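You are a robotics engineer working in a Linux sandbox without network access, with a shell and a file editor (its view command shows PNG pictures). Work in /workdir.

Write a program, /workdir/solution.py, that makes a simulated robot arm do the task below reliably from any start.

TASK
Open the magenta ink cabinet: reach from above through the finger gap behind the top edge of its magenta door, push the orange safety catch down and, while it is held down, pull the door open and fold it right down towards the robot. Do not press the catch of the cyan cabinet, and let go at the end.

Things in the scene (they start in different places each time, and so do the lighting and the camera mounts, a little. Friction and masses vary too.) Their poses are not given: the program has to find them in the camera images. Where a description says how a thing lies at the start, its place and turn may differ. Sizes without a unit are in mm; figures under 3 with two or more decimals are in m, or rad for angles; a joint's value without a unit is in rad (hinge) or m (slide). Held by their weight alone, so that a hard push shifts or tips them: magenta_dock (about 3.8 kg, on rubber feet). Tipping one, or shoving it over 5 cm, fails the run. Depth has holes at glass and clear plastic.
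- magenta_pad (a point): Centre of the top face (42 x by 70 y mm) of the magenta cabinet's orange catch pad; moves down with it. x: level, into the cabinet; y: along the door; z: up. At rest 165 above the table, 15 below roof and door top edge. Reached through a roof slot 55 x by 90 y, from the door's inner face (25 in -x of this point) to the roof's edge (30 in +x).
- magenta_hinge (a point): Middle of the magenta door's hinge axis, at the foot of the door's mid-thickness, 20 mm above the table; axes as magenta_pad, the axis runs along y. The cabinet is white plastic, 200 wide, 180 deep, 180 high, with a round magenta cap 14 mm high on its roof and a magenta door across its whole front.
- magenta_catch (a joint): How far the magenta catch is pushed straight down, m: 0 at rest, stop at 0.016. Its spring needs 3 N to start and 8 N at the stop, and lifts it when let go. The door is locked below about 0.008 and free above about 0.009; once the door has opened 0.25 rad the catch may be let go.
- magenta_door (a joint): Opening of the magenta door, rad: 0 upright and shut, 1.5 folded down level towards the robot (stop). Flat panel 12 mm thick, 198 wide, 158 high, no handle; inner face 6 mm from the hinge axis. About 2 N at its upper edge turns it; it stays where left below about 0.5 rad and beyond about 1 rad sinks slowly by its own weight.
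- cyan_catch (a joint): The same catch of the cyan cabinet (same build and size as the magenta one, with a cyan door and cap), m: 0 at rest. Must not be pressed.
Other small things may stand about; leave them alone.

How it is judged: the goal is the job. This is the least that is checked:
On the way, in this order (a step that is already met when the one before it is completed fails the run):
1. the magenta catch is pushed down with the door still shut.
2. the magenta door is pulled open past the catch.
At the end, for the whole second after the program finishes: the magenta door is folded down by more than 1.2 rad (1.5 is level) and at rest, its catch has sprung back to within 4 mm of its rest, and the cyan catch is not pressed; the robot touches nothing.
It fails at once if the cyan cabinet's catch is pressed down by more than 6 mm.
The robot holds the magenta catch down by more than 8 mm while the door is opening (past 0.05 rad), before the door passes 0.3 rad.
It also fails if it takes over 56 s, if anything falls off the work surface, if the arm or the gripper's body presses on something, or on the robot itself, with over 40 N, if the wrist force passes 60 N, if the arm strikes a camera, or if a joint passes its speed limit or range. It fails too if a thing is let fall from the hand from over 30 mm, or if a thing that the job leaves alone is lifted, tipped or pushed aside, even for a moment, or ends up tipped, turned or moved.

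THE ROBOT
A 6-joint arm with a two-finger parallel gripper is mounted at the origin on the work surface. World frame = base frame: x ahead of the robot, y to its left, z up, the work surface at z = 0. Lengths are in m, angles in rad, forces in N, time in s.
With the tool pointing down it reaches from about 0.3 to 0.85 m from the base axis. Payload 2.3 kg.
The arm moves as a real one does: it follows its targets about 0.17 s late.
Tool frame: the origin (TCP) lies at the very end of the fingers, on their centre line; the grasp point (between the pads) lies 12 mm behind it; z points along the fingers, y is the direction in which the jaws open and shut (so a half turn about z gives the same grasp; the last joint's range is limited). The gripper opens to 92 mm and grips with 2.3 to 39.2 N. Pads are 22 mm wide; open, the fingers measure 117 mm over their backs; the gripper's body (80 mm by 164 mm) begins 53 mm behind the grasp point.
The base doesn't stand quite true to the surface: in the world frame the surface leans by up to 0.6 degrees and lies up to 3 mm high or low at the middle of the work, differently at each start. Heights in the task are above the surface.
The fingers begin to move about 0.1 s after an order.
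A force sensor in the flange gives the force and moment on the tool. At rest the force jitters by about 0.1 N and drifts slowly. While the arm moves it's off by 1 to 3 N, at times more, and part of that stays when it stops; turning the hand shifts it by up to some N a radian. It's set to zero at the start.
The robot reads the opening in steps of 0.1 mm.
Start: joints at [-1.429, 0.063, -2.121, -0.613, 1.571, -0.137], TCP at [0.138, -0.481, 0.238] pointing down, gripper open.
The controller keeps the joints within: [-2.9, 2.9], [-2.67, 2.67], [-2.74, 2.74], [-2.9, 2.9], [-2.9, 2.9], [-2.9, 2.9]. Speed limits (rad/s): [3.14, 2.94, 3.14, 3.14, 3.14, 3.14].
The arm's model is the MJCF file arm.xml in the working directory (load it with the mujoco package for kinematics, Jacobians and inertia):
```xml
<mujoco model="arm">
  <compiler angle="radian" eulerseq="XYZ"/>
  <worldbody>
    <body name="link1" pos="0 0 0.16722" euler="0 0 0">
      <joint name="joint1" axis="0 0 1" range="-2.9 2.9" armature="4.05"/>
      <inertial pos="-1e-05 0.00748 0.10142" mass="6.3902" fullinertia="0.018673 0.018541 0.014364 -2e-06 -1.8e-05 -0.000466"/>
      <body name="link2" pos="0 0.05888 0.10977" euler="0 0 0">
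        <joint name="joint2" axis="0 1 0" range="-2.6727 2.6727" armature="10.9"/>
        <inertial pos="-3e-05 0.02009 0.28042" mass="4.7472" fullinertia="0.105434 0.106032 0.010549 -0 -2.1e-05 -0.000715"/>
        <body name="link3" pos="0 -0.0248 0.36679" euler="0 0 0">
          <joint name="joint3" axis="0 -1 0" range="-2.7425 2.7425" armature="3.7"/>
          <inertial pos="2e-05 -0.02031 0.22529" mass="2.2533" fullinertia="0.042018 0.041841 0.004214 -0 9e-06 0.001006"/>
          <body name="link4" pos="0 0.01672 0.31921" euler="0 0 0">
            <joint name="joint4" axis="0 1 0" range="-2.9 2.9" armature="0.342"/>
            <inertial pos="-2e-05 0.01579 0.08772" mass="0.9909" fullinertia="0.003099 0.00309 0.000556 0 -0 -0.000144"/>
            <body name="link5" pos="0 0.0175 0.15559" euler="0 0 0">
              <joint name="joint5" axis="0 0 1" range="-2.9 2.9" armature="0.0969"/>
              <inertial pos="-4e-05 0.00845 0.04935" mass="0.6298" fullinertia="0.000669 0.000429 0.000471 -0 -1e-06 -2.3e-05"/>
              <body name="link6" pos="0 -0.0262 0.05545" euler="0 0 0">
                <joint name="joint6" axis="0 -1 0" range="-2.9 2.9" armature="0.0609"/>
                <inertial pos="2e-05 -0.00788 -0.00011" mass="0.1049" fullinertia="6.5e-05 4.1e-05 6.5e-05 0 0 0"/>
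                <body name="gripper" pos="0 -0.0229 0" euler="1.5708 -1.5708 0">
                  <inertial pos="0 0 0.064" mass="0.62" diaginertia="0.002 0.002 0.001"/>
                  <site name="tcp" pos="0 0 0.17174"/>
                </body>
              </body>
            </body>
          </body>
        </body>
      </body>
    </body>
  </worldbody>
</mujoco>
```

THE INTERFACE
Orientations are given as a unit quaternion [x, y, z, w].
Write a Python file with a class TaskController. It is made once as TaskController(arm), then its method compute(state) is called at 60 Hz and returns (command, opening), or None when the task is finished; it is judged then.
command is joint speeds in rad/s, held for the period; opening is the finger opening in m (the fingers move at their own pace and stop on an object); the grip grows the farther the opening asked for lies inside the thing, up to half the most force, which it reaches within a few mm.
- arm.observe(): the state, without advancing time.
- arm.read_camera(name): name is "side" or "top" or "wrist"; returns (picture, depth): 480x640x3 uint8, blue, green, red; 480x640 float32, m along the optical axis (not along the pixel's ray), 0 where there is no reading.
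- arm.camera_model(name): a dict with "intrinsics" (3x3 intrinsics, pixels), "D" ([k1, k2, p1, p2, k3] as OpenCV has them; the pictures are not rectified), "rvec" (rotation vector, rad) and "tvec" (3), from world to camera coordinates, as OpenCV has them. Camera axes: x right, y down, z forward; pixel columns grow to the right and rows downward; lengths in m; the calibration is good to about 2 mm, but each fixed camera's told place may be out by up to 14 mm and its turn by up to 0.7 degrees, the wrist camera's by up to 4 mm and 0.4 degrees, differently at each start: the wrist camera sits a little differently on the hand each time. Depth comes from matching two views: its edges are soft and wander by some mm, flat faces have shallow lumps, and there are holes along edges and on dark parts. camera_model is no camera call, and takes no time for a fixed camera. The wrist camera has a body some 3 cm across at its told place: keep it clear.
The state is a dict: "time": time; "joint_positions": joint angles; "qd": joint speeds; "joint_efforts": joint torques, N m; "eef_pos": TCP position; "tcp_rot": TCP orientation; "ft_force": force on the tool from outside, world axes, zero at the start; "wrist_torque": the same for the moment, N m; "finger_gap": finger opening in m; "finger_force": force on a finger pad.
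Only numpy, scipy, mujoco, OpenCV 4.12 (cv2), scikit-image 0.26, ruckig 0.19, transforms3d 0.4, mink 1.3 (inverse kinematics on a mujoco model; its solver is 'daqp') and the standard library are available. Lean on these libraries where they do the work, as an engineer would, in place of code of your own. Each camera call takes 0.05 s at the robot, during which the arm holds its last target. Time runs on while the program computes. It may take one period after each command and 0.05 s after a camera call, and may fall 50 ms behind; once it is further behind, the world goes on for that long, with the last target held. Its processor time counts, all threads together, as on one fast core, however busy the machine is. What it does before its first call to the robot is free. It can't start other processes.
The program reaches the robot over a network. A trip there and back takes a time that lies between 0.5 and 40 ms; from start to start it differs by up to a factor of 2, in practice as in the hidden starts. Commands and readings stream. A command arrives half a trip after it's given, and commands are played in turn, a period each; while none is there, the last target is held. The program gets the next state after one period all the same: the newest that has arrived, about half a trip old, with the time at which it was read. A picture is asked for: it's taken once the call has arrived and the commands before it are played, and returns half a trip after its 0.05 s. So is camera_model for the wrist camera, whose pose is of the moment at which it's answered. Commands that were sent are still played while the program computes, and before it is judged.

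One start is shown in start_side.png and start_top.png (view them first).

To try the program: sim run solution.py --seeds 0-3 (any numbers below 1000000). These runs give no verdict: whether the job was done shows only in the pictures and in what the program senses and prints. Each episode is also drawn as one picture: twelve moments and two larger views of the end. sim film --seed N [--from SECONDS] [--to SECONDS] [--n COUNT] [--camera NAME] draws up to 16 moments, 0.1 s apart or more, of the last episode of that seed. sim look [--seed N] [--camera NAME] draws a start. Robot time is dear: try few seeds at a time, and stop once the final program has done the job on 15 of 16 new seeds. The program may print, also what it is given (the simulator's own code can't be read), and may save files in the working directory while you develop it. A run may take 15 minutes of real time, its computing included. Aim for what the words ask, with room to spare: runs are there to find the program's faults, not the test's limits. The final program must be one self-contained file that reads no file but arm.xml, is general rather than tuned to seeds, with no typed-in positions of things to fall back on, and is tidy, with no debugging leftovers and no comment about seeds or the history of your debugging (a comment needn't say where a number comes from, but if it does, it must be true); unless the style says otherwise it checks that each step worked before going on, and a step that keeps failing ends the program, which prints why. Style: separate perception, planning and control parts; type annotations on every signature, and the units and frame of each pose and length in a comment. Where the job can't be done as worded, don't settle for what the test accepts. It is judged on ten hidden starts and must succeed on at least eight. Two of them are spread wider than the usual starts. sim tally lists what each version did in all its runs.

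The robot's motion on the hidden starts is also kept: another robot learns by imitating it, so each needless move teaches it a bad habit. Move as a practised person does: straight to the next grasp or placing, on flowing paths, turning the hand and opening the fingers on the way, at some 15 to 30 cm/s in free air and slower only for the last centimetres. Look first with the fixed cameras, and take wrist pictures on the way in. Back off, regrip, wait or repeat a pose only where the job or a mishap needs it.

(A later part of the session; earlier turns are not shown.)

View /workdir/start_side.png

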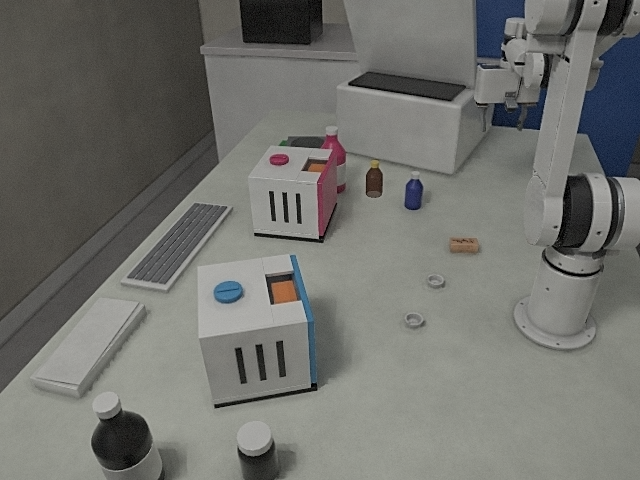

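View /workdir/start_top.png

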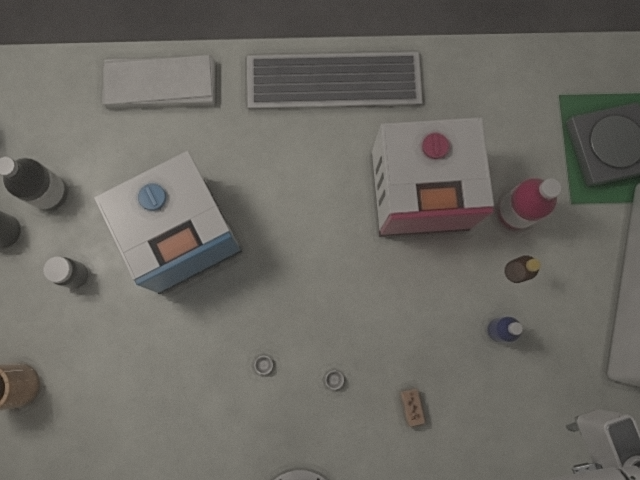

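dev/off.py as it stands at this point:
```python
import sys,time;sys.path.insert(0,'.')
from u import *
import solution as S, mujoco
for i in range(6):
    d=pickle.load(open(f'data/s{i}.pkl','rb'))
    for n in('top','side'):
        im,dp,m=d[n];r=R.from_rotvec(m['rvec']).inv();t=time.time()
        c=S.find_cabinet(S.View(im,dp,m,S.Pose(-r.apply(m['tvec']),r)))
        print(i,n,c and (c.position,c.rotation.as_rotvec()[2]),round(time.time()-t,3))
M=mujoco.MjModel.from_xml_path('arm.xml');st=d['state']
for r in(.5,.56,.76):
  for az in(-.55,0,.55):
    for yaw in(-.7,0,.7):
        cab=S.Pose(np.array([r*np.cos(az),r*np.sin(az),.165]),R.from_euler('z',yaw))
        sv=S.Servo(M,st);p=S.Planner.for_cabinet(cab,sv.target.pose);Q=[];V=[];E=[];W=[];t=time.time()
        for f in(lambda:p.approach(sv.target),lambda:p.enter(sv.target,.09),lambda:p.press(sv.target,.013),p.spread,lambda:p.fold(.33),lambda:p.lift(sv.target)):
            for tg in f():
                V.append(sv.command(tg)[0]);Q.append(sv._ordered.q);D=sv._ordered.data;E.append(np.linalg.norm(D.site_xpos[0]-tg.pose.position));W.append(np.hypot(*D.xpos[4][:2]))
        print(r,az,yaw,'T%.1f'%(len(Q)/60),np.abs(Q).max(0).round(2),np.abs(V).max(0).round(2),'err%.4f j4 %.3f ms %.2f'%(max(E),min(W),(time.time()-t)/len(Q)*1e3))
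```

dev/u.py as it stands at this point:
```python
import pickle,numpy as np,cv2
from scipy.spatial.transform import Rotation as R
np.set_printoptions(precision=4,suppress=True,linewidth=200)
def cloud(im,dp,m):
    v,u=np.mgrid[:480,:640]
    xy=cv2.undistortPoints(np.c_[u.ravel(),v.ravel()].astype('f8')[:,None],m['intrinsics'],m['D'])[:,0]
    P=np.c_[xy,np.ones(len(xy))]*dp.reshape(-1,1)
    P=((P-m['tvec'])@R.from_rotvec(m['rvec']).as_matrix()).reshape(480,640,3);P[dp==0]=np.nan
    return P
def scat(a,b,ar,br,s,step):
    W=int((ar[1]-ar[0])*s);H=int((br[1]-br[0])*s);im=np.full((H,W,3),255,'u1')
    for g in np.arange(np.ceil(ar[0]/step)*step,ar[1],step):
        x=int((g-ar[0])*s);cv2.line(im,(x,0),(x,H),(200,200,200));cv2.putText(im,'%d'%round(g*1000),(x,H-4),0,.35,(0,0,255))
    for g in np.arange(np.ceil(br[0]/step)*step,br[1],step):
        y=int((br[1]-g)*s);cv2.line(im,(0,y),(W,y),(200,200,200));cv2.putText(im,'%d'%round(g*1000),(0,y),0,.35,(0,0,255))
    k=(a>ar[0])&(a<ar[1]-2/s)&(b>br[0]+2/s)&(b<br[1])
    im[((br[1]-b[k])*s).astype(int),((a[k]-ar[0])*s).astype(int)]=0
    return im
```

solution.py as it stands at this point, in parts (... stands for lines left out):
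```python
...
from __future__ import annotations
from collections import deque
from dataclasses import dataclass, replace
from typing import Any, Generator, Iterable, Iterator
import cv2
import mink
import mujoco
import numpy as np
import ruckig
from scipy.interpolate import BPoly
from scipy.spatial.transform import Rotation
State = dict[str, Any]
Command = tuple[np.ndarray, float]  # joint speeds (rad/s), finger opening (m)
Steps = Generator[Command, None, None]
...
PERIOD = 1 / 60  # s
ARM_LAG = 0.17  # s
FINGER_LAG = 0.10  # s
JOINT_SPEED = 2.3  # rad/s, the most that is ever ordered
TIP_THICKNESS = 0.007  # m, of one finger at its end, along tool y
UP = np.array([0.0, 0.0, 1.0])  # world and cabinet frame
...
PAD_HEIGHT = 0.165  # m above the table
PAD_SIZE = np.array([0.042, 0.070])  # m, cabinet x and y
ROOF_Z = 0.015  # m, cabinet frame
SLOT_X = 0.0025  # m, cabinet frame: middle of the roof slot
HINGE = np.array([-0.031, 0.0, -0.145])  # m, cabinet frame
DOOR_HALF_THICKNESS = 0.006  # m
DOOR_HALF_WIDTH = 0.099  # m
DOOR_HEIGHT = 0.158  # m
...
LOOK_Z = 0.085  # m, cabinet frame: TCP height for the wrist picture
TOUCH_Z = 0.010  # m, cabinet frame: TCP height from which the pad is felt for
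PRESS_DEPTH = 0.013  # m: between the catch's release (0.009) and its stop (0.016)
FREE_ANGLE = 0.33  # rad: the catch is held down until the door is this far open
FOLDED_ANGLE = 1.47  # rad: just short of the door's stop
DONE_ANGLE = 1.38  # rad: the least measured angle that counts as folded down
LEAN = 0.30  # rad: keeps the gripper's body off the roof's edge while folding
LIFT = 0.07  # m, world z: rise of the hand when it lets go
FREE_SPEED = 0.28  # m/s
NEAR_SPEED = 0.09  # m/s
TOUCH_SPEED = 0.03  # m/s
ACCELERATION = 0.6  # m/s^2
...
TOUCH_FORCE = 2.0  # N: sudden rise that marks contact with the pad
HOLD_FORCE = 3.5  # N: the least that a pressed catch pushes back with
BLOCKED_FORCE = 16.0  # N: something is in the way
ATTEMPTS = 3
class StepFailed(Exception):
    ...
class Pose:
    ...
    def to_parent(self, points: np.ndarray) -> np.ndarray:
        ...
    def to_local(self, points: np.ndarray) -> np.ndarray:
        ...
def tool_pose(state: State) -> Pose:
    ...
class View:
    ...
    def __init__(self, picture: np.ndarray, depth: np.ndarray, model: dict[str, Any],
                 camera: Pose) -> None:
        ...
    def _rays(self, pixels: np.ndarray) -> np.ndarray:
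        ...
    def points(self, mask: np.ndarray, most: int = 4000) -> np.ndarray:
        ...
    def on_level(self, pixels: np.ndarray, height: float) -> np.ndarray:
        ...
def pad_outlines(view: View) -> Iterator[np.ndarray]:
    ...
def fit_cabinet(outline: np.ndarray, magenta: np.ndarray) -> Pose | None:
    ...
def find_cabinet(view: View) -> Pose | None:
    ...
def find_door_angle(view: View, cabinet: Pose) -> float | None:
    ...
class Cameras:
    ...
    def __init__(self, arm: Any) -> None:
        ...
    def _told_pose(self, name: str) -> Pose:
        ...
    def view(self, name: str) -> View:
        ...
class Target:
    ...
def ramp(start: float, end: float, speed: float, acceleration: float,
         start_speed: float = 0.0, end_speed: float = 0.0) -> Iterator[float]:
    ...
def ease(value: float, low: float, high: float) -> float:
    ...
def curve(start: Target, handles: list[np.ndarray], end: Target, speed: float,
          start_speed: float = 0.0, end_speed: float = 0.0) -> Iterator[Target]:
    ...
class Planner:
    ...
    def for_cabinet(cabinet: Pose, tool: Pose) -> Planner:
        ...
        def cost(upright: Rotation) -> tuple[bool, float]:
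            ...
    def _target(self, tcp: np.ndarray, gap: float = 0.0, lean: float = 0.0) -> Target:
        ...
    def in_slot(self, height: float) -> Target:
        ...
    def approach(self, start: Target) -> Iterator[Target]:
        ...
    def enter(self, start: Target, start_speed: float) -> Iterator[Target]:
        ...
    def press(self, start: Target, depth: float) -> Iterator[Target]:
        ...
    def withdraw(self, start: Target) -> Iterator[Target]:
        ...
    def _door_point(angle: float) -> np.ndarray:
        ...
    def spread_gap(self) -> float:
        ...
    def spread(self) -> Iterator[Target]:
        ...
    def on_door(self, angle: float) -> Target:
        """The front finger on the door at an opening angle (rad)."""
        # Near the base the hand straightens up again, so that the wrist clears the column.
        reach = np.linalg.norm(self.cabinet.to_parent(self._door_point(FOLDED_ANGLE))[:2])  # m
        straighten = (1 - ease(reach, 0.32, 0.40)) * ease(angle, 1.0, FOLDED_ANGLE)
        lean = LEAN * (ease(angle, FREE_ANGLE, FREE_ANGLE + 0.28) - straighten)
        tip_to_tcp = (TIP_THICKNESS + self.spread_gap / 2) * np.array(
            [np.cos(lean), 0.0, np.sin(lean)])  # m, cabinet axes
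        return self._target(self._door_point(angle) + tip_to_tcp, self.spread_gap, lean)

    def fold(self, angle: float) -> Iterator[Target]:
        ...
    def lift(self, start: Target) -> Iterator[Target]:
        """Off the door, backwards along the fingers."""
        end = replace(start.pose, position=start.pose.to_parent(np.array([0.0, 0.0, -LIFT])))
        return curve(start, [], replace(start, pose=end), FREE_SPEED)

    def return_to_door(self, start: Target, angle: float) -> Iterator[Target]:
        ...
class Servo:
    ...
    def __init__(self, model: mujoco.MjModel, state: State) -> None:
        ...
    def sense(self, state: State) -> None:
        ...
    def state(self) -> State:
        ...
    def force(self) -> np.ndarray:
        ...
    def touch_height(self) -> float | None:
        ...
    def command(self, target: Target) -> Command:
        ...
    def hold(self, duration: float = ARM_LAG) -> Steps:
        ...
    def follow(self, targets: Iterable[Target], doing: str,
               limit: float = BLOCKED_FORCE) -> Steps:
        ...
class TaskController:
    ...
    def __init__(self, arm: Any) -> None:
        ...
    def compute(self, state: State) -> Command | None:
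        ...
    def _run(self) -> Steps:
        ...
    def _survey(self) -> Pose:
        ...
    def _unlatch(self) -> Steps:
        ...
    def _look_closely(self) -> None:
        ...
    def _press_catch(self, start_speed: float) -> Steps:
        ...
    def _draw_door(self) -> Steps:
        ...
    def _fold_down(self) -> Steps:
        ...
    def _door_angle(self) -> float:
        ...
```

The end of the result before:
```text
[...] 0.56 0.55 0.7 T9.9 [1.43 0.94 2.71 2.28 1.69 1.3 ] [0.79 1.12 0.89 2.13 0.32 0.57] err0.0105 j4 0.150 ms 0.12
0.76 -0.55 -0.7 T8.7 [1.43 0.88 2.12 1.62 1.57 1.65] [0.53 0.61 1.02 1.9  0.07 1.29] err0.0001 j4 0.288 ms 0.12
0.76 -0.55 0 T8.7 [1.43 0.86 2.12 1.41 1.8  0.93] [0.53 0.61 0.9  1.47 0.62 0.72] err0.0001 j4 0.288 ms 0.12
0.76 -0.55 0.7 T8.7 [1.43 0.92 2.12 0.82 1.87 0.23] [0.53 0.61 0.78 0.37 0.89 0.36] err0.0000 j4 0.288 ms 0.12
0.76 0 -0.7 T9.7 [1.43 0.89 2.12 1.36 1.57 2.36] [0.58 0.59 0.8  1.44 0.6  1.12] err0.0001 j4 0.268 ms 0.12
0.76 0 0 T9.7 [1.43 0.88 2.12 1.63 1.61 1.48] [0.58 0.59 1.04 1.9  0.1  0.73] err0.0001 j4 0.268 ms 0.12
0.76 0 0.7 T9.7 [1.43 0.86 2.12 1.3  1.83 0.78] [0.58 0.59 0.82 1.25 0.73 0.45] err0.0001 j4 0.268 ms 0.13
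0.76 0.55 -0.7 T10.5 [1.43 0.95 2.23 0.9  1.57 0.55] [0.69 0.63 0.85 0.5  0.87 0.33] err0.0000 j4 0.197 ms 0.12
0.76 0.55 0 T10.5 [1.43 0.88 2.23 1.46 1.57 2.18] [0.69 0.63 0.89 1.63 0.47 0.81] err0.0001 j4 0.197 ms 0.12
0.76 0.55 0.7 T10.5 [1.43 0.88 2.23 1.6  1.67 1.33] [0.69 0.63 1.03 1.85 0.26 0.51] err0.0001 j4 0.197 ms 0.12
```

```bash
cd /workdir; python - <<'E'
s=open('solution.py').read()
a=s.index("        # Near the base the hand straightens");b=s.index("        tip_to_tcp")
s=s[:a]+'''        tip = self._door_point(angle)  # m, cabinet frame
        reach = np.linalg.norm(self.cabinet.to_parent(tip)[:2])  # m from the base axis
        # Close to the base the elbow runs out of range unless the hand is upright.
        lean = LEAN * ease(angle, FREE_ANGLE, FREE_ANGLE + 0.28) * ease(reach, 0.325, 0.405)
'''+s[b:]
s=s.replace("self._target(self._door_point(angle) + tip_to_tcp","self._target(tip + tip_to_tcp")
s=s.replace('''"""Off the door, backwards along the fingers."""''','''"""Straight up off the door."""''').replace("position=start.pose.to_parent(np.array([0.0, 0.0, -LIFT])))","position=start.pose.position + LIFT * UP)")
open('solution.py','w').write(s)
E
python dev/off.py | sed -n 13,30p
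cat > dev/tail.py <<'E'

import pickle as _pk
_L={'rows':[],'views':[],'ph':'','cab':[]}
_f=Servo.follow
def _follow(self,t,doing,*a,**k):
    _L['ph']=doing
    return _f(self,t,doing,*a,**k)
Servo.follow=_follow
class _Arm:
    def __init__(s,a): s.a=a; s.observe=a.observe; s.camera_model=a.camera_model
    def read_camera(s,n):
        b=s.a.observe(); r=s.a.read_camera(n); _L['views'].append((n,r,b,s.a.observe())); return r
_T=TaskController
class TaskController(_T):
    def __init__(s,arm): super().__init__(_Arm(arm)); s.extra=None
    def compute(s,st):
        r=super().compute(st)
        if hasattr(s,'_plan') and (not _L['cab'] or _L['cab'][-1][2] is not s._plan.cabinet):
            c=s._plan.cabinet; _L['cab'].append((c.position,c.rotation.as_rotvec()[2],c)); print('t%.2f cab'%st['time'],c.position.round(4),round(c.rotation.as_rotvec()[2],3))
        t=s._servo.target
        _L['rows'].append((st,t.pose.position,t.gap,_L['ph']))
        if r is None:
            for n in ('top','side'): s._cameras.view(n)
            _L['cab']=[c[:2] for c in _L['cab']]; _L['models']=s._cameras._models; m=s._cameras._mount; _L['mount']=(m.position,m.rotation.as_quat())
            k=int(abs(_L['models']['top']['tvec'][0])*1e7)%100000
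            _pk.dump(_L,open(f'/workdir/data/k{k}.pkl','wb')); print('key',k)
        return r
E
cat > dev/run.sh <<'E'
cd /workdir; cat solution.py dev/tail.py $2 > dev/logged.py; sim run dev/logged.py --seeds $1 | tee /tmp/out.txt
awk '/^seed/{s=$2;sub(":","",s)} /key/{system("mv data/k"$2".pkl data/r"s".pkl")}' /tmp/out.txt
E
bash dev/run.sh 0
```

```text
0.5 -0.55 -0.7 T8.2 [1.43 0.64 2.71 1.79 1.57 1.59] [0.59 1.11 0.88 2.3  0.02 1.73] err0.0011 j4 0.162 ms 0.12
0.5 -0.55 0 T8.2 [1.43 0.73 2.71 1.96 1.81 0.89] [0.59 1.12 0.75 1.59 0.72 0.91] err0.0001 j4 0.161 ms 0.12
0.5 -0.55 0.7 T8.2 [1.43 0.55 2.37 1.29 1.87 0.23] [0.6  0.63 0.17 0.7  0.89 0.59] err0.0000 j4 0.263 ms 0.12
0.5 0 -0.7 T9.0 [1.43 0.82 2.68 2.08 1.57 2.4 ] [0.67 1.04 0.64 1.75 0.62 1.37] err0.0001 j4 0.171 ms 0.12
0.5 0 0 T9.0 [1.43 0.64 2.71 1.78 1.62 1.43] [0.67 1.12 0.9  2.3  0.17 0.86] err0.0009 j4 0.162 ms 0.12
0.5 0 0.7 T9.0 [1.43 0.72 2.69 1.93 1.84 0.74] [0.67 1.07 0.64 1.22 0.81 0.53] err0.0001 j4 0.169 ms 0.12
0.5 0.55 -0.7 T9.7 [1.43 0.63 2.38 1.45 1.57 0.7 ] [0.84 0.65 0.32 0.68 0.89 0.52] err0.0000 j4 0.131 ms 0.12
0.5 0.55 0 T9.7 [1.43 0.78 2.71 2.04 1.57 2.16] [0.83 1.1  0.74 2.07 0.48 0.98] err0.0001 j4 0.131 ms 0.12
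0.5 0.55 0.7 T9.7 [1.43 0.64 2.71 1.79 1.68 1.29] [0.84 1.11 0.9  2.3  0.35 0.62] err0.0004 j4 0.131 ms 0.11
0.56 -0.55 -0.7 T8.3 [1.43 0.94 2.68 2.29 1.57 1.61] [0.57 0.99 0.88 2.24 0.03 1.65] err0.0001 j4 0.170 ms 0.12
0.56 -0.55 0 T8.3 [1.43 0.77 2.59 1.94 1.82 0.9 ] [0.57 0.88 0.75 1.52 0.69 0.88] err0.0001 j4 0.200 ms 0.12
0.56 -0.55 0.7 T8.3 [1.43 0.62 2.19 1.19 1.87 0.2 ] [0.57 0.52 0.18 0.57 0.89 0.52] err0.0000 j4 0.281 ms 0.12
0.56 0 -0.7 T9.2 [1.43 0.79 2.51 1.91 1.57 2.38] [0.64 0.79 0.65 1.6  0.62 1.32] err0.0001 j4 0.224 ms 0.12
0.56 0 0 T9.2 [1.43 0.94 2.69 2.28 1.62 1.45] [0.63 1.01 0.89 2.23 0.15 0.83] err0.0001 j4 0.168 ms 0.12
0.56 0 0.7 T9.2 [1.43 0.71 2.52 1.77 1.84 0.75] [0.63 0.8  0.66 1.21 0.78 0.46] err0.0001 j4 0.221 ms 0.11
0.56 0.55 -0.7 T9.9 [1.43 0.67 2.3  1.32 1.57 0.65] [0.78 0.58 0.42 0.56 0.88 0.45] err0.0000 j4 0.151 ms 0.11
0.56 0.55 0 T9.9 [1.43 0.84 2.58 2.06 1.57 2.18] [0.79 0.86 0.74 1.86 0.48 0.93] err0.0001 j4 0.151 ms 0.12
0.56 0.55 0.7 T9.9 [1.43 0.92 2.69 2.26 1.69 1.3 ] [0.79 1.01 0.89 2.13 0.32 0.57] err0.0001 j4 0.150 ms 0.11
seed 0: ran (11.41 s)
  peaks (forces smoothed over 0.04 s; joint_speed as a share of its limit): {'wrist_N': 9.06, 'joint_speed': 0.45}
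  printed:
    t0.00 cab [0.665  0.1396 0.165 ] -0.398
    t3.48 cab [0.6557 0.1464 0.1657] -0.408
    t4.93 cab [0.6557 0.1464 0.1687] -0.408
    Done: the door is folded down by 1.49 rad.
    key 77401
seed 0 drawn, picture: /workdir/pics/film_7_0.png
1 run
```

View /workdir/pics/film_7_0.png

```bash
cd /workdir; cat > dev/tr.py <<'E'
import sys
from u import *
L=pickle.load(open(f'data/r{sys.argv[1]}.pkl','rb'));c,y=L['cab'][-1];Rz=R.from_euler('z',y).inv()
np.set_printoptions(precision=1,floatmode='fixed')
for i,(st,tp,g,ph) in enumerate(L['rows']):
    if i%(12 if ph[:3]=='app' else 2 if ph[:3] in('fee','pre') else 5)==0:
        print('%.2f'%st['time'],ph[:5],'tg',Rz.apply(tp-c)*1e3,'at',Rz.apply(st['eef_pos']-c)*1e3,'F',Rz.apply(st['ft_force']),'gap %.1f %.1f ff %.1f'%(g*1e3,st['finger_gap']*1e3,st['finger_force']))
for v in L['views']:print(v[0],v[2]['time'],v[3]['time'])
V=[v[1][0] for v in L['views']]
cv2.imwrite('/tmp/m.png',np.vstack([np.hstack([V[1],V[-3]]),np.hstack(V[-2:])]))
E
python dev/tr.py 0
```

View /tmp/m.png

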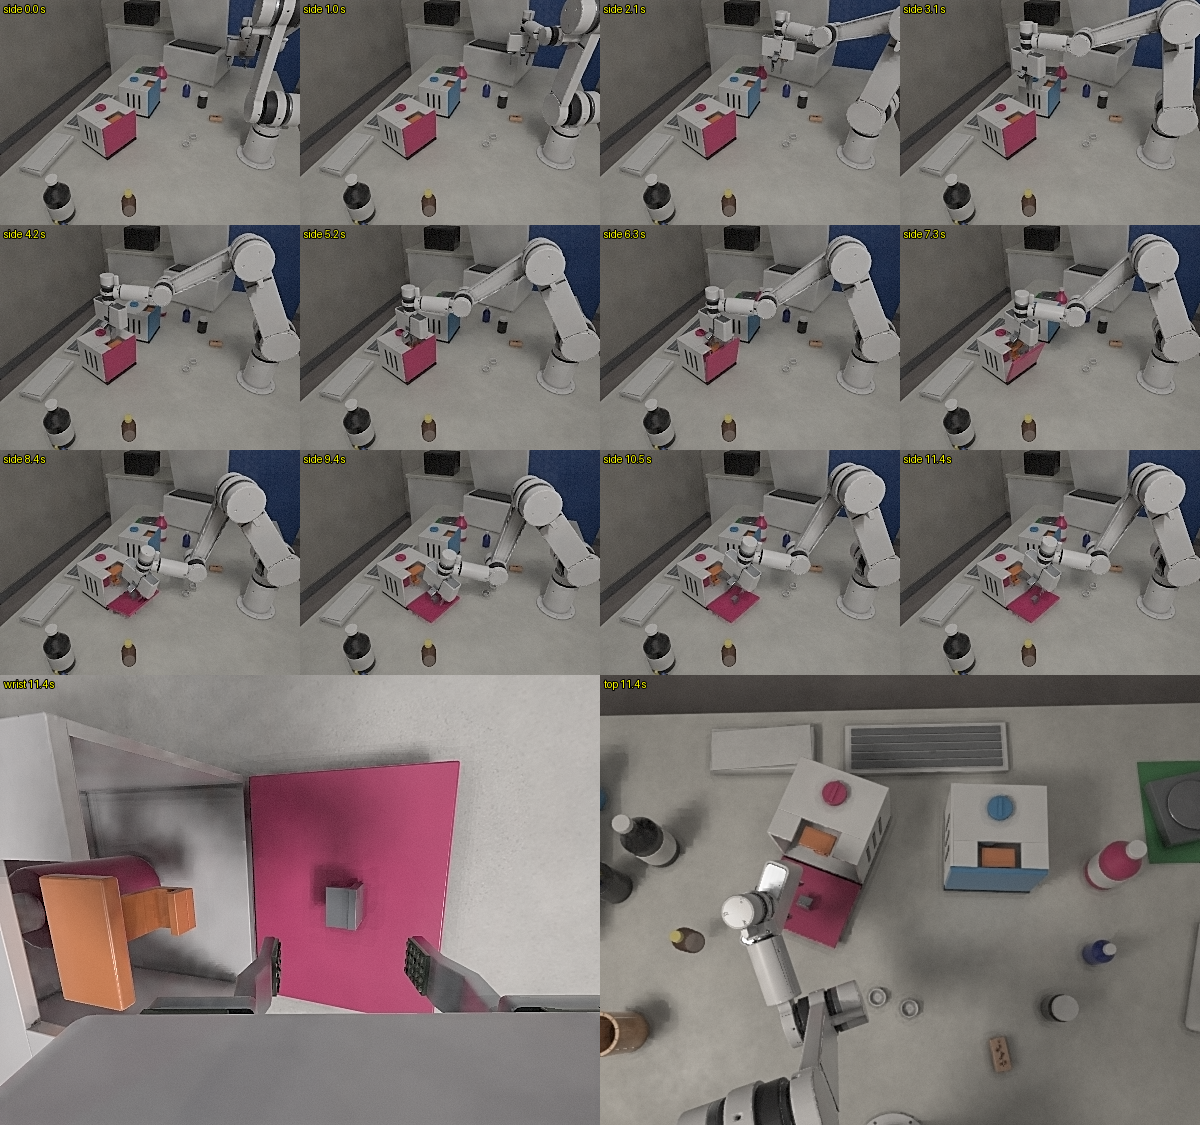

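```text
0.00 appro tg [-227.3 -780.6   69.2] at [-227.3 -780.6   69.2] F [0.0 0.0 0.0] gap 91.8 91.8 ff 0.0
0.25 appro tg [-223.0 -775.4   72.5] at [-227.3 -780.6   69.4] F [-0.1 -0.2 -0.2] gap 91.8 91.8 ff 0.0
0.45 appro tg [-207.1 -751.9   83.8] at [-221.3 -772.6   73.3] F [-0.3 -0.5  0.1] gap 91.1 91.8 ff 0.0
0.65 appro tg [-184.1 -707.4   97.6] at [-203.2 -746.7   86.9] F [-1.3  0.4 -0.1] gap 88.2 91.2 ff 0.0
0.85 appro tg [-162.8 -656.7  108.2] at [-180.0 -702.2  101.7] F [ 0.8 -1.4  0.1] gap 82.8 88.6 ff 0.0
1.05 appro tg [-143.7 -604.6  116.1] at [-159.0 -651.1  112.2] F [ 0.2 -0.1  0.1] gap 75.5 83.4 ff 0.0
1.25 appro tg [-126.1 -551.7  122.1] at [-140.1 -598.8  119.9] F [ 0.3 -0.4  0.0] gap 66.9 76.4 ff 0.0
1.45 appro tg [-109.5 -498.3  126.5] at [-123.2 -545.4  124.7] F [ 1.5 -1.5 -0.4] gap 57.2 67.9 ff 0.0
1.65 appro tg [ -93.9 -444.6  129.6] at [-107.1 -491.8  128.8] F [1.6 1.0 0.8] gap 47.1 58.3 ff 0.0
1.85 appro tg [ -78.9 -390.6  131.5] at [ -91.6 -438.0  132.4] F [ 3.2 -0.1 -0.7] gap 36.9 48.2 ff 0.0
2.05 appro tg [ -64.5 -336.4  132.3] at [ -76.9 -383.9  133.9] F [4.2 0.5 0.2] gap 27.1 38.0 ff 0.0
2.25 appro tg [ -50.6 -282.1  132.0] at [ -63.2 -329.7  134.1] F [ 3.7 -0.3  1.0] gap 18.2 28.3 ff 0.0
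2.45 appro tg [ -37.2 -227.7  130.3] at [ -49.4 -275.4  133.7] F [ 3.0  0.3 -0.5] gap 10.6 19.2 ff 0.0
2.65 appro tg [ -24.2 -173.2  127.2] at [ -36.2 -220.9  131.9] F [ 4.4 -0.6 -0.0] gap 4.7 11.4 ff 0.0
2.85 appro tg [ -11.7 -118.8  121.9] at [ -23.0 -166.4  128.8] F [ 5.2 -1.7  0.7] gap 1.0 5.3 ff 0.0
3.05 appro tg [  0.4 -64.8 113.3] at [ -10.2 -111.8  123.7] F [ 5.0 -2.0  1.0] gap 0.0 1.4 ff 0.0
3.25 appro tg [ 10.0 -20.1  99.7] at [  1.8 -58.2 114.6] F [ 4.9 -1.0  0.6] gap 0.0 0.4 ff 0.0
3.45 appro tg [13.7 -2.6 82.8] at [ 10.1 -17.0  99.4] F [ 4.2 -0.5  1.1] gap 0.0 0.4 ff 0.0
3.60 enter tg [13.2 -2.4 73.8] at [12.8 -3.9 86.5] F [ 4.1 -0.5 -1.3] gap 0.0 0.4 ff 0.0
3.68 enter tg [11.7 -2.0 66.5] at [13.6 -2.5 81.9] F [ 4.6 -0.4  0.4] gap 0.0 0.4 ff 0.0
3.77 enter tg [ 9.7 -1.6 59.3] at [13.8 -2.2 77.3] F [ 5.0 -0.9  0.9] gap 0.0 0.4 ff 0.0
3.85 enter tg [ 7.6 -1.1 52.2] at [12.4 -2.2 70.1] F [ 5.3 -0.6  0.7] gap 0.0 0.4 ff 0.0
3.93 enter tg [ 5.6 -0.7 45.0] at [10.2 -1.9 61.6] F [ 3.9 -0.4 -0.6] gap 0.0 0.4 ff 0.0
4.02 enter tg [ 4.1 -0.4 37.6] at [ 8.0 -1.4 53.6] F [4.0 0.2 0.5] gap 0.0 0.4 ff 0.0
4.10 enter tg [ 3.2 -0.2 30.2] at [ 6.1 -0.7 46.2] F [ 5.2 -0.9  0.2] gap 0.0 0.4 ff 0.0
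4.18 enter tg [ 2.7 -0.0 22.8] at [ 4.7 -0.2 39.0] F [ 5.2 -1.3  0.2] gap 0.0 0.4 ff 0.0
4.27 enter tg [ 2.5 -0.0 15.4] at [ 3.8  0.0 31.6] F [ 5.2 -1.0  0.5] gap 0.0 0.4 ff 0.0
4.35 enter tg [ 2.5 -0.0 10.0] at [ 3.3  0.2 24.0] F [ 5.0 -1.2 -0.5] gap 0.0 0.4 ff 0.0
4.43 enter tg [ 2.5 -0.0  7.0] at [ 2.9  0.1 16.6] F [ 4.2 -0.4  0.2] gap 0.0 0.4 ff 0.0
4.47 feeli tg [ 2.5 -0.0  6.0] at [ 2.8  0.1 13.9] F [ 4.5  0.0 -0.5] gap 0.0 0.4 ff 0.0
4.50 feeli tg [ 2.5 -0.0  5.0] at [ 2.7 -0.0 11.6] F [ 4.9 -0.6 -0.2] gap 0.0 0.4 ff 0.0
4.53 feeli tg [ 2.5 -0.0  4.0] at [ 2.6 -0.0  9.7] F [ 4.7  0.0 -0.4] gap 0.0 0.4 ff 0.0
4.57 feeli tg [ 2.5 -0.0  3.0] at [ 2.6 -0.0  8.3] F [ 5.0 -0.3 -0.3] gap 0.0 0.4 ff 0.0
4.60 feeli tg [ 2.5 -0.0  2.0] at [2.7 0.0 7.2] F [ 4.8 -0.2  0.1] gap 0.0 0.4 ff 0.0
4.63 feeli tg [ 2.5 -0.0  1.1] at [2.9 0.1 6.5] F [ 4.6 -0.3  0.1] gap 0.0 0.4 ff 0.0
4.67 feeli tg [ 2.5 -0.0  0.1] at [3.0 0.2 5.8] F [ 4.7 -1.0 -0.2] gap 0.0 0.4 ff 0.0
4.70 feeli tg [ 2.5 -0.0 -0.9] at [3.2 0.3 5.2] F [ 4.5 -0.7  0.6] gap 0.0 0.4 ff 0.0
4.73 feeli tg [ 2.5 -0.0 -1.9] at [3.2 0.4 4.5] F [ 5.0 -0.7  0.6] gap 0.0 0.4 ff 0.0
4.77 feeli tg [ 2.5 -0.0 -2.9] at [3.3 0.4 3.7] F [ 4.5 -1.2  0.3] gap 0.0 0.4 ff 0.0
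4.80 feeli tg [ 2.5 -0.0 -3.9] at [3.3 0.4 2.7] F [ 4.5 -0.7 -0.1] gap 0.0 0.4 ff 0.0
4.83 feeli tg [ 2.5 -0.0 -4.9] at [3.2 0.4 1.7] F [ 4.8 -0.6  0.1] gap 0.0 0.4 ff 0.0
4.87 feeli tg [ 2.5 -0.0 -5.9] at [3.2 0.4 0.6] F [ 4.9 -0.9  0.4] gap 0.0 0.4 ff 0.0
4.90 feeli tg [ 2.5 -0.0 -6.9] at [ 3.1  0.3 -0.6] F [ 4.9 -0.6  2.5] gap 0.0 0.4 ff 1.4
4.93 press tg [ 2.5 -0.0 -7.9] at [ 3.2  0.4 -1.4] F [ 3.6 -0.5  3.4] gap 0.0 0.5 ff 1.5
4.97 press tg [ 2.5 -0.0 -8.9] at [ 3.3  0.5 -2.4] F [ 2.9 -1.6  3.8] gap 0.0 0.5 ff 1.7
5.00 press tg [ 2.5 -0.0 -9.9] at [ 3.3  0.5 -3.3] F [ 3.1 -1.9  3.8] gap 0.0 0.5 ff 1.8
5.03 press tg [  2.5  -0.0 -10.9] at [ 3.3  0.5 -4.3] F [ 3.0 -1.8  4.1] gap 0.0 0.5 ff 2.0
5.07 press tg [  2.5  -0.0 -11.8] at [ 3.3  0.5 -5.3] F [ 3.0 -2.1  4.1] gap 0.0 0.5 ff 2.1
5.10 press tg [  2.5  -0.0 -12.5] at [ 3.3  0.5 -6.3] F [ 2.1 -2.0  4.4] gap 0.0 0.5 ff 2.3
5.13 press tg [  2.5  -0.0 -12.9] at [ 3.3  0.5 -7.3] F [ 2.1 -2.3  4.6] gap 0.0 0.5 ff 2.4
5.17 press tg [  2.5  -0.0 -13.0] at [ 3.3  0.5 -8.3] F [ 2.5 -2.9  5.2] gap 0.0 0.5 ff 2.6
5.27 drawi tg [  2.4   0.0 -13.0] at [  3.3   0.5 -10.9] F [ 3.6 -1.7  6.2] gap 0.2 0.5 ff 3.0
5.35 drawi tg [  1.6  -0.0 -13.0] at [  3.3   0.5 -11.7] F [ 2.8 -1.2  6.6] gap 1.8 0.5 ff 3.1
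5.43 drawi tg [ -0.2  -0.0 -13.0] at [  3.2   0.5 -11.8] F [ 3.3 -1.8  6.3] gap 5.4 0.5 ff 3.1
5.52 drawi tg [ -2.6  -0.0 -13.0] at [  3.0   0.4 -11.9] F [ 8.1 -1.2  6.5] gap 10.2 0.8 ff 3.1
5.60 drawi tg [ -5.1  -0.0 -13.0] at [  2.6   0.4 -11.1] F [10.9 -0.6  6.2] gap 15.2 3.1 ff 3.0
5.68 drawi tg [ -7.6   0.0 -13.0] at [  0.7   0.3 -10.8] F [11.3 -0.4  6.3] gap 20.2 7.0 ff 3.0
5.77 drawi tg [-10.1  -0.0 -13.0] at [ -1.9   0.2 -10.9] F [11.3 -0.7  5.9] gap 25.2 11.8 ff 3.0
5.85 drawi tg [-12.6  -0.0 -13.0] at [ -4.4   0.1 -10.9] F [11.3 -0.7  5.7] gap 30.2 16.7 ff 3.0
5.93 drawi tg [-15.1   0.0 -13.0] at [ -6.8   0.1 -10.9] F [13.3 -0.0  5.7] gap 35.2 21.7 ff 3.5
6.02 drawi tg [-17.6   0.0 -13.0] at [ -9.2   0.1 -10.7] F [10.5 -1.1  6.5] gap 40.2 26.8 ff 3.8
6.10 drawi tg [-20.1  -0.0 -13.0] at [-11.7   0.0 -10.8] F [10.8 -0.8  5.9] gap 45.2 31.8 ff 3.7
6.18 drawi tg [-22.6   0.0 -13.0] at [-14.3  -0.0 -10.9] F [11.6 -0.9  5.2] gap 50.2 36.8 ff 3.6
6.27 drawi tg [-25.1   0.0 -13.0] at [-16.8   0.0 -11.0] F [11.5 -1.3  4.6] gap 55.2 41.8 ff 3.6
6.35 drawi tg [-27.5   0.0 -13.0] at [-19.3   0.0 -11.0] F [11.5 -0.8  5.3] gap 60.0 46.8 ff 3.6
6.43 drawi tg [-29.3   0.0 -13.0] at [-21.7   0.0 -11.0] F [11.1 -1.2  4.9] gap 63.6 51.8 ff 3.5
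6.52 drawi tg [-30.1  -0.0 -13.0] at [-24.2  -0.0 -11.1] F [10.1 -1.7  4.9] gap 65.1 56.8 ff 3.5
6.60 drawi tg [-30.2   0.0 -13.0] at [-26.2  -0.0 -11.2] F [ 8.7 -1.6  5.4] gap 65.4 61.2 ff 3.4
6.68 foldi tg [-30.3  -0.0 -13.0] at [-27.5  -0.0 -11.5] F [ 7.7 -1.3  5.7] gap 65.4 64.0 ff 3.4
6.77 foldi tg [-31.0   0.0 -13.2] at [-28.1  -0.0 -11.7] F [ 6.7 -2.0  5.5] gap 65.4 65.1 ff 3.4
6.85 foldi tg [-32.6  -0.0 -13.6] at [-28.2   0.0 -11.8] F [ 7.4 -2.1  5.8] gap 65.4 65.3 ff 3.4
6.93 foldi tg [-35.1  -0.0 -14.0] at [-28.4   0.0 -11.6] F [ 9.5 -1.8  5.9] gap 65.4 65.4 ff 3.3
7.02 foldi tg [-38.5   0.0 -14.2] at [-29.0   0.1 -11.1] F [11.5 -1.9  5.3] gap 65.4 65.4 ff 3.2
7.10 foldi tg [-42.8  -0.0 -14.1] at [-30.7   0.2 -10.8] F [11.6 -1.0  5.7] gap 65.4 65.4 ff 3.2
7.18 foldi tg [-48.2  -0.0 -13.8] at [-33.5   0.3 -10.5] F [11.1 -1.3  5.7] gap 65.4 65.4 ff 3.0
7.27 foldi tg [-54.5  -0.0 -13.7] at [-37.4   0.4 -10.1] F [10.2 -1.3  5.5] gap 65.4 65.4 ff 2.8
7.35 foldi tg [-61.6  -0.0 -14.8] at [-42.9   0.5  -9.8] F [11.0 -1.3  6.3] gap 65.4 65.4 ff 2.5
7.43 foldi tg [-69.0  -0.0 -18.5] at [-50.2   0.4 -10.1] F [ 9.0 -0.9  6.1] gap 65.4 65.4 ff 2.4
7.52 foldi tg [-76.3  -0.0 -23.7] at [-59.3   0.3 -13.6] F [ 7.7 -0.7  7.2] gap 65.4 65.4 ff 2.4
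7.60 foldi tg [-83.4   0.0 -29.5] at [-69.1   0.1 -20.3] F [5.0 0.3 1.8] gap 65.4 65.4 ff 0.6
7.68 foldi tg [-90.2   0.0 -35.7] at [-76.2   0.0 -25.0] F [ 5.1 -1.4  1.5] gap 65.4 65.4 ff 0.4
7.77 foldi tg [-96.4   0.0 -42.4] at [-82.4   0.1 -29.3] F [ 5.7 -0.7  1.4] gap 65.4 65.4 ff 0.4
7.85 foldi tg [-102.3   -0.0  -49.5] at [-88.7   0.2 -34.7] F [ 6.6 -0.8  1.8] gap 65.4 65.4 ff 0.4
7.93 foldi tg [-107.6    0.0  -57.0] at [-95.0   0.1 -41.2] F [ 4.9 -0.2  2.4] gap 65.4 65.4 ff 0.4
8.02 foldi tg [-112.4   -0.0  -64.8] at [-100.9    0.1  -48.3] F [ 5.2 -1.9  1.9] gap 65.4 65.4 ff 0.4
8.10 foldi tg [-116.7   -0.0  -72.8] at [-106.3    0.2  -55.7] F [ 5.1 -0.9  2.4] gap 65.4 65.4 ff 0.3
8.18 foldi tg [-120.2    0.0  -80.6] at [-111.3    0.2  -63.5] F [ 4.6 -0.8  2.1] gap 65.4 65.4 ff 0.3
8.27 foldi tg [-122.9    0.0  -87.7] at [-115.6    0.2  -71.6] F [ 5.0 -0.8  1.7] gap 65.4 65.4 ff 0.3
8.35 foldi tg [-125.0   -0.0  -94.0] at [-119.4    0.1  -79.6] F [ 4.8 -1.9  2.1] gap 65.4 65.4 ff 0.2
8.43 foldi tg [-126.5    0.0  -99.5] at [-122.3    0.1  -86.9] F [ 4.7 -1.5  1.4] gap 65.4 65.4 ff 0.1
8.52 foldi tg [-127.6   -0.0 -104.1] at [-124.4    0.1  -93.3] F [ 4.2 -0.4  1.1] gap 65.4 65.4 ff 0.0
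8.60 foldi tg [-128.3   -0.0 -107.8] at [-125.9    0.2  -98.8] F [ 5.3 -1.0  0.7] gap 65.4 65.4 ff 0.0
8.68 foldi tg [-128.8    0.0 -110.5] at [-127.0    0.3 -103.3] F [ 4.9 -0.9  0.7] gap 65.4 65.4 ff 0.0
8.77 foldi tg [-129.1   -0.0 -112.4] at [-127.8    0.3 -106.9] F [ 5.6 -0.2  0.9] gap 65.4 65.4 ff 0.0
8.85 foldi tg [-129.2   -0.0 -113.3] at [-128.4    0.2 -109.8] F [ 4.4 -0.4  0.8] gap 65.4 65.4 ff 0.0
8.93 foldi tg [-129.3   -0.0 -113.5] at [-128.8    0.1 -111.7] F [ 4.2 -0.9  1.3] gap 65.4 65.4 ff 0.0
9.02 foldi tg [-129.3   -0.0 -113.2] at [-129.0    0.1 -112.7] F [ 4.7 -0.8  1.4] gap 65.4 65.4 ff 0.0
9.10 foldi tg [-129.3    0.0 -110.8] at [-129.1    0.1 -112.9] F [ 4.5 -0.8  1.2] gap 65.4 65.4 ff 0.0
9.18 foldi tg [-129.3   -0.0 -104.2] at [-129.0    0.2 -112.5] F [ 4.7 -1.0  1.2] gap 65.4 65.4 ff 0.0
9.27 foldi tg [-129.3    0.0  -93.6] at [-128.8    0.3 -110.5] F [ 5.2 -0.4  0.8] gap 65.4 65.4 ff 0.0
9.35 foldi tg [-129.3    0.0  -79.9] at [-129.0    0.2 -104.8] F [ 5.4 -0.3 -0.3] gap 65.4 65.4 ff 0.0
9.43 foldi tg [-129.3   -0.0  -66.0] at [-129.0    0.2  -94.4] F [4.5 0.0 1.0] gap 65.4 65.4 ff 0.0
9.52 foldi tg [-129.3   -0.0  -54.5] at [-128.7    0.4  -80.7] F [ 4.0 -0.7 -0.1] gap 65.4 65.4 ff 0.0
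9.60 foldi tg [-129.3   -0.0  -47.2] at [-128.2    0.8  -65.9] F [ 6.5 -0.9  2.1] gap 65.4 65.4 ff 0.0
9.68 foldi tg [-129.3   -0.0  -43.9] at [-127.7    1.3  -52.9] F [ 5.5 -0.6  1.2] gap 65.4 65.4 ff 0.0
9.77 foldi tg [-129.3   -0.0  -43.5] at [-127.5    1.5  -44.3] F [ 4.2 -0.4  1.4] gap 65.4 65.4 ff 0.0
9.85 foldi tg [-129.3   -0.0  -43.5] at [-127.8    1.2  -41.4] F [ 5.0 -0.3  1.5] gap 65.4 65.4 ff 0.0
9.93 foldi tg [-129.3   -0.0  -43.5] at [-128.4    0.7  -42.4] F [ 4.4 -0.5  0.8] gap 65.4 65.4 ff 0.0
top 0.0 0.05
wrist 3.4833 3.5333
wrist 9.95 10.0
top 10.0 10.0583
side 10.0583 10.1083
```

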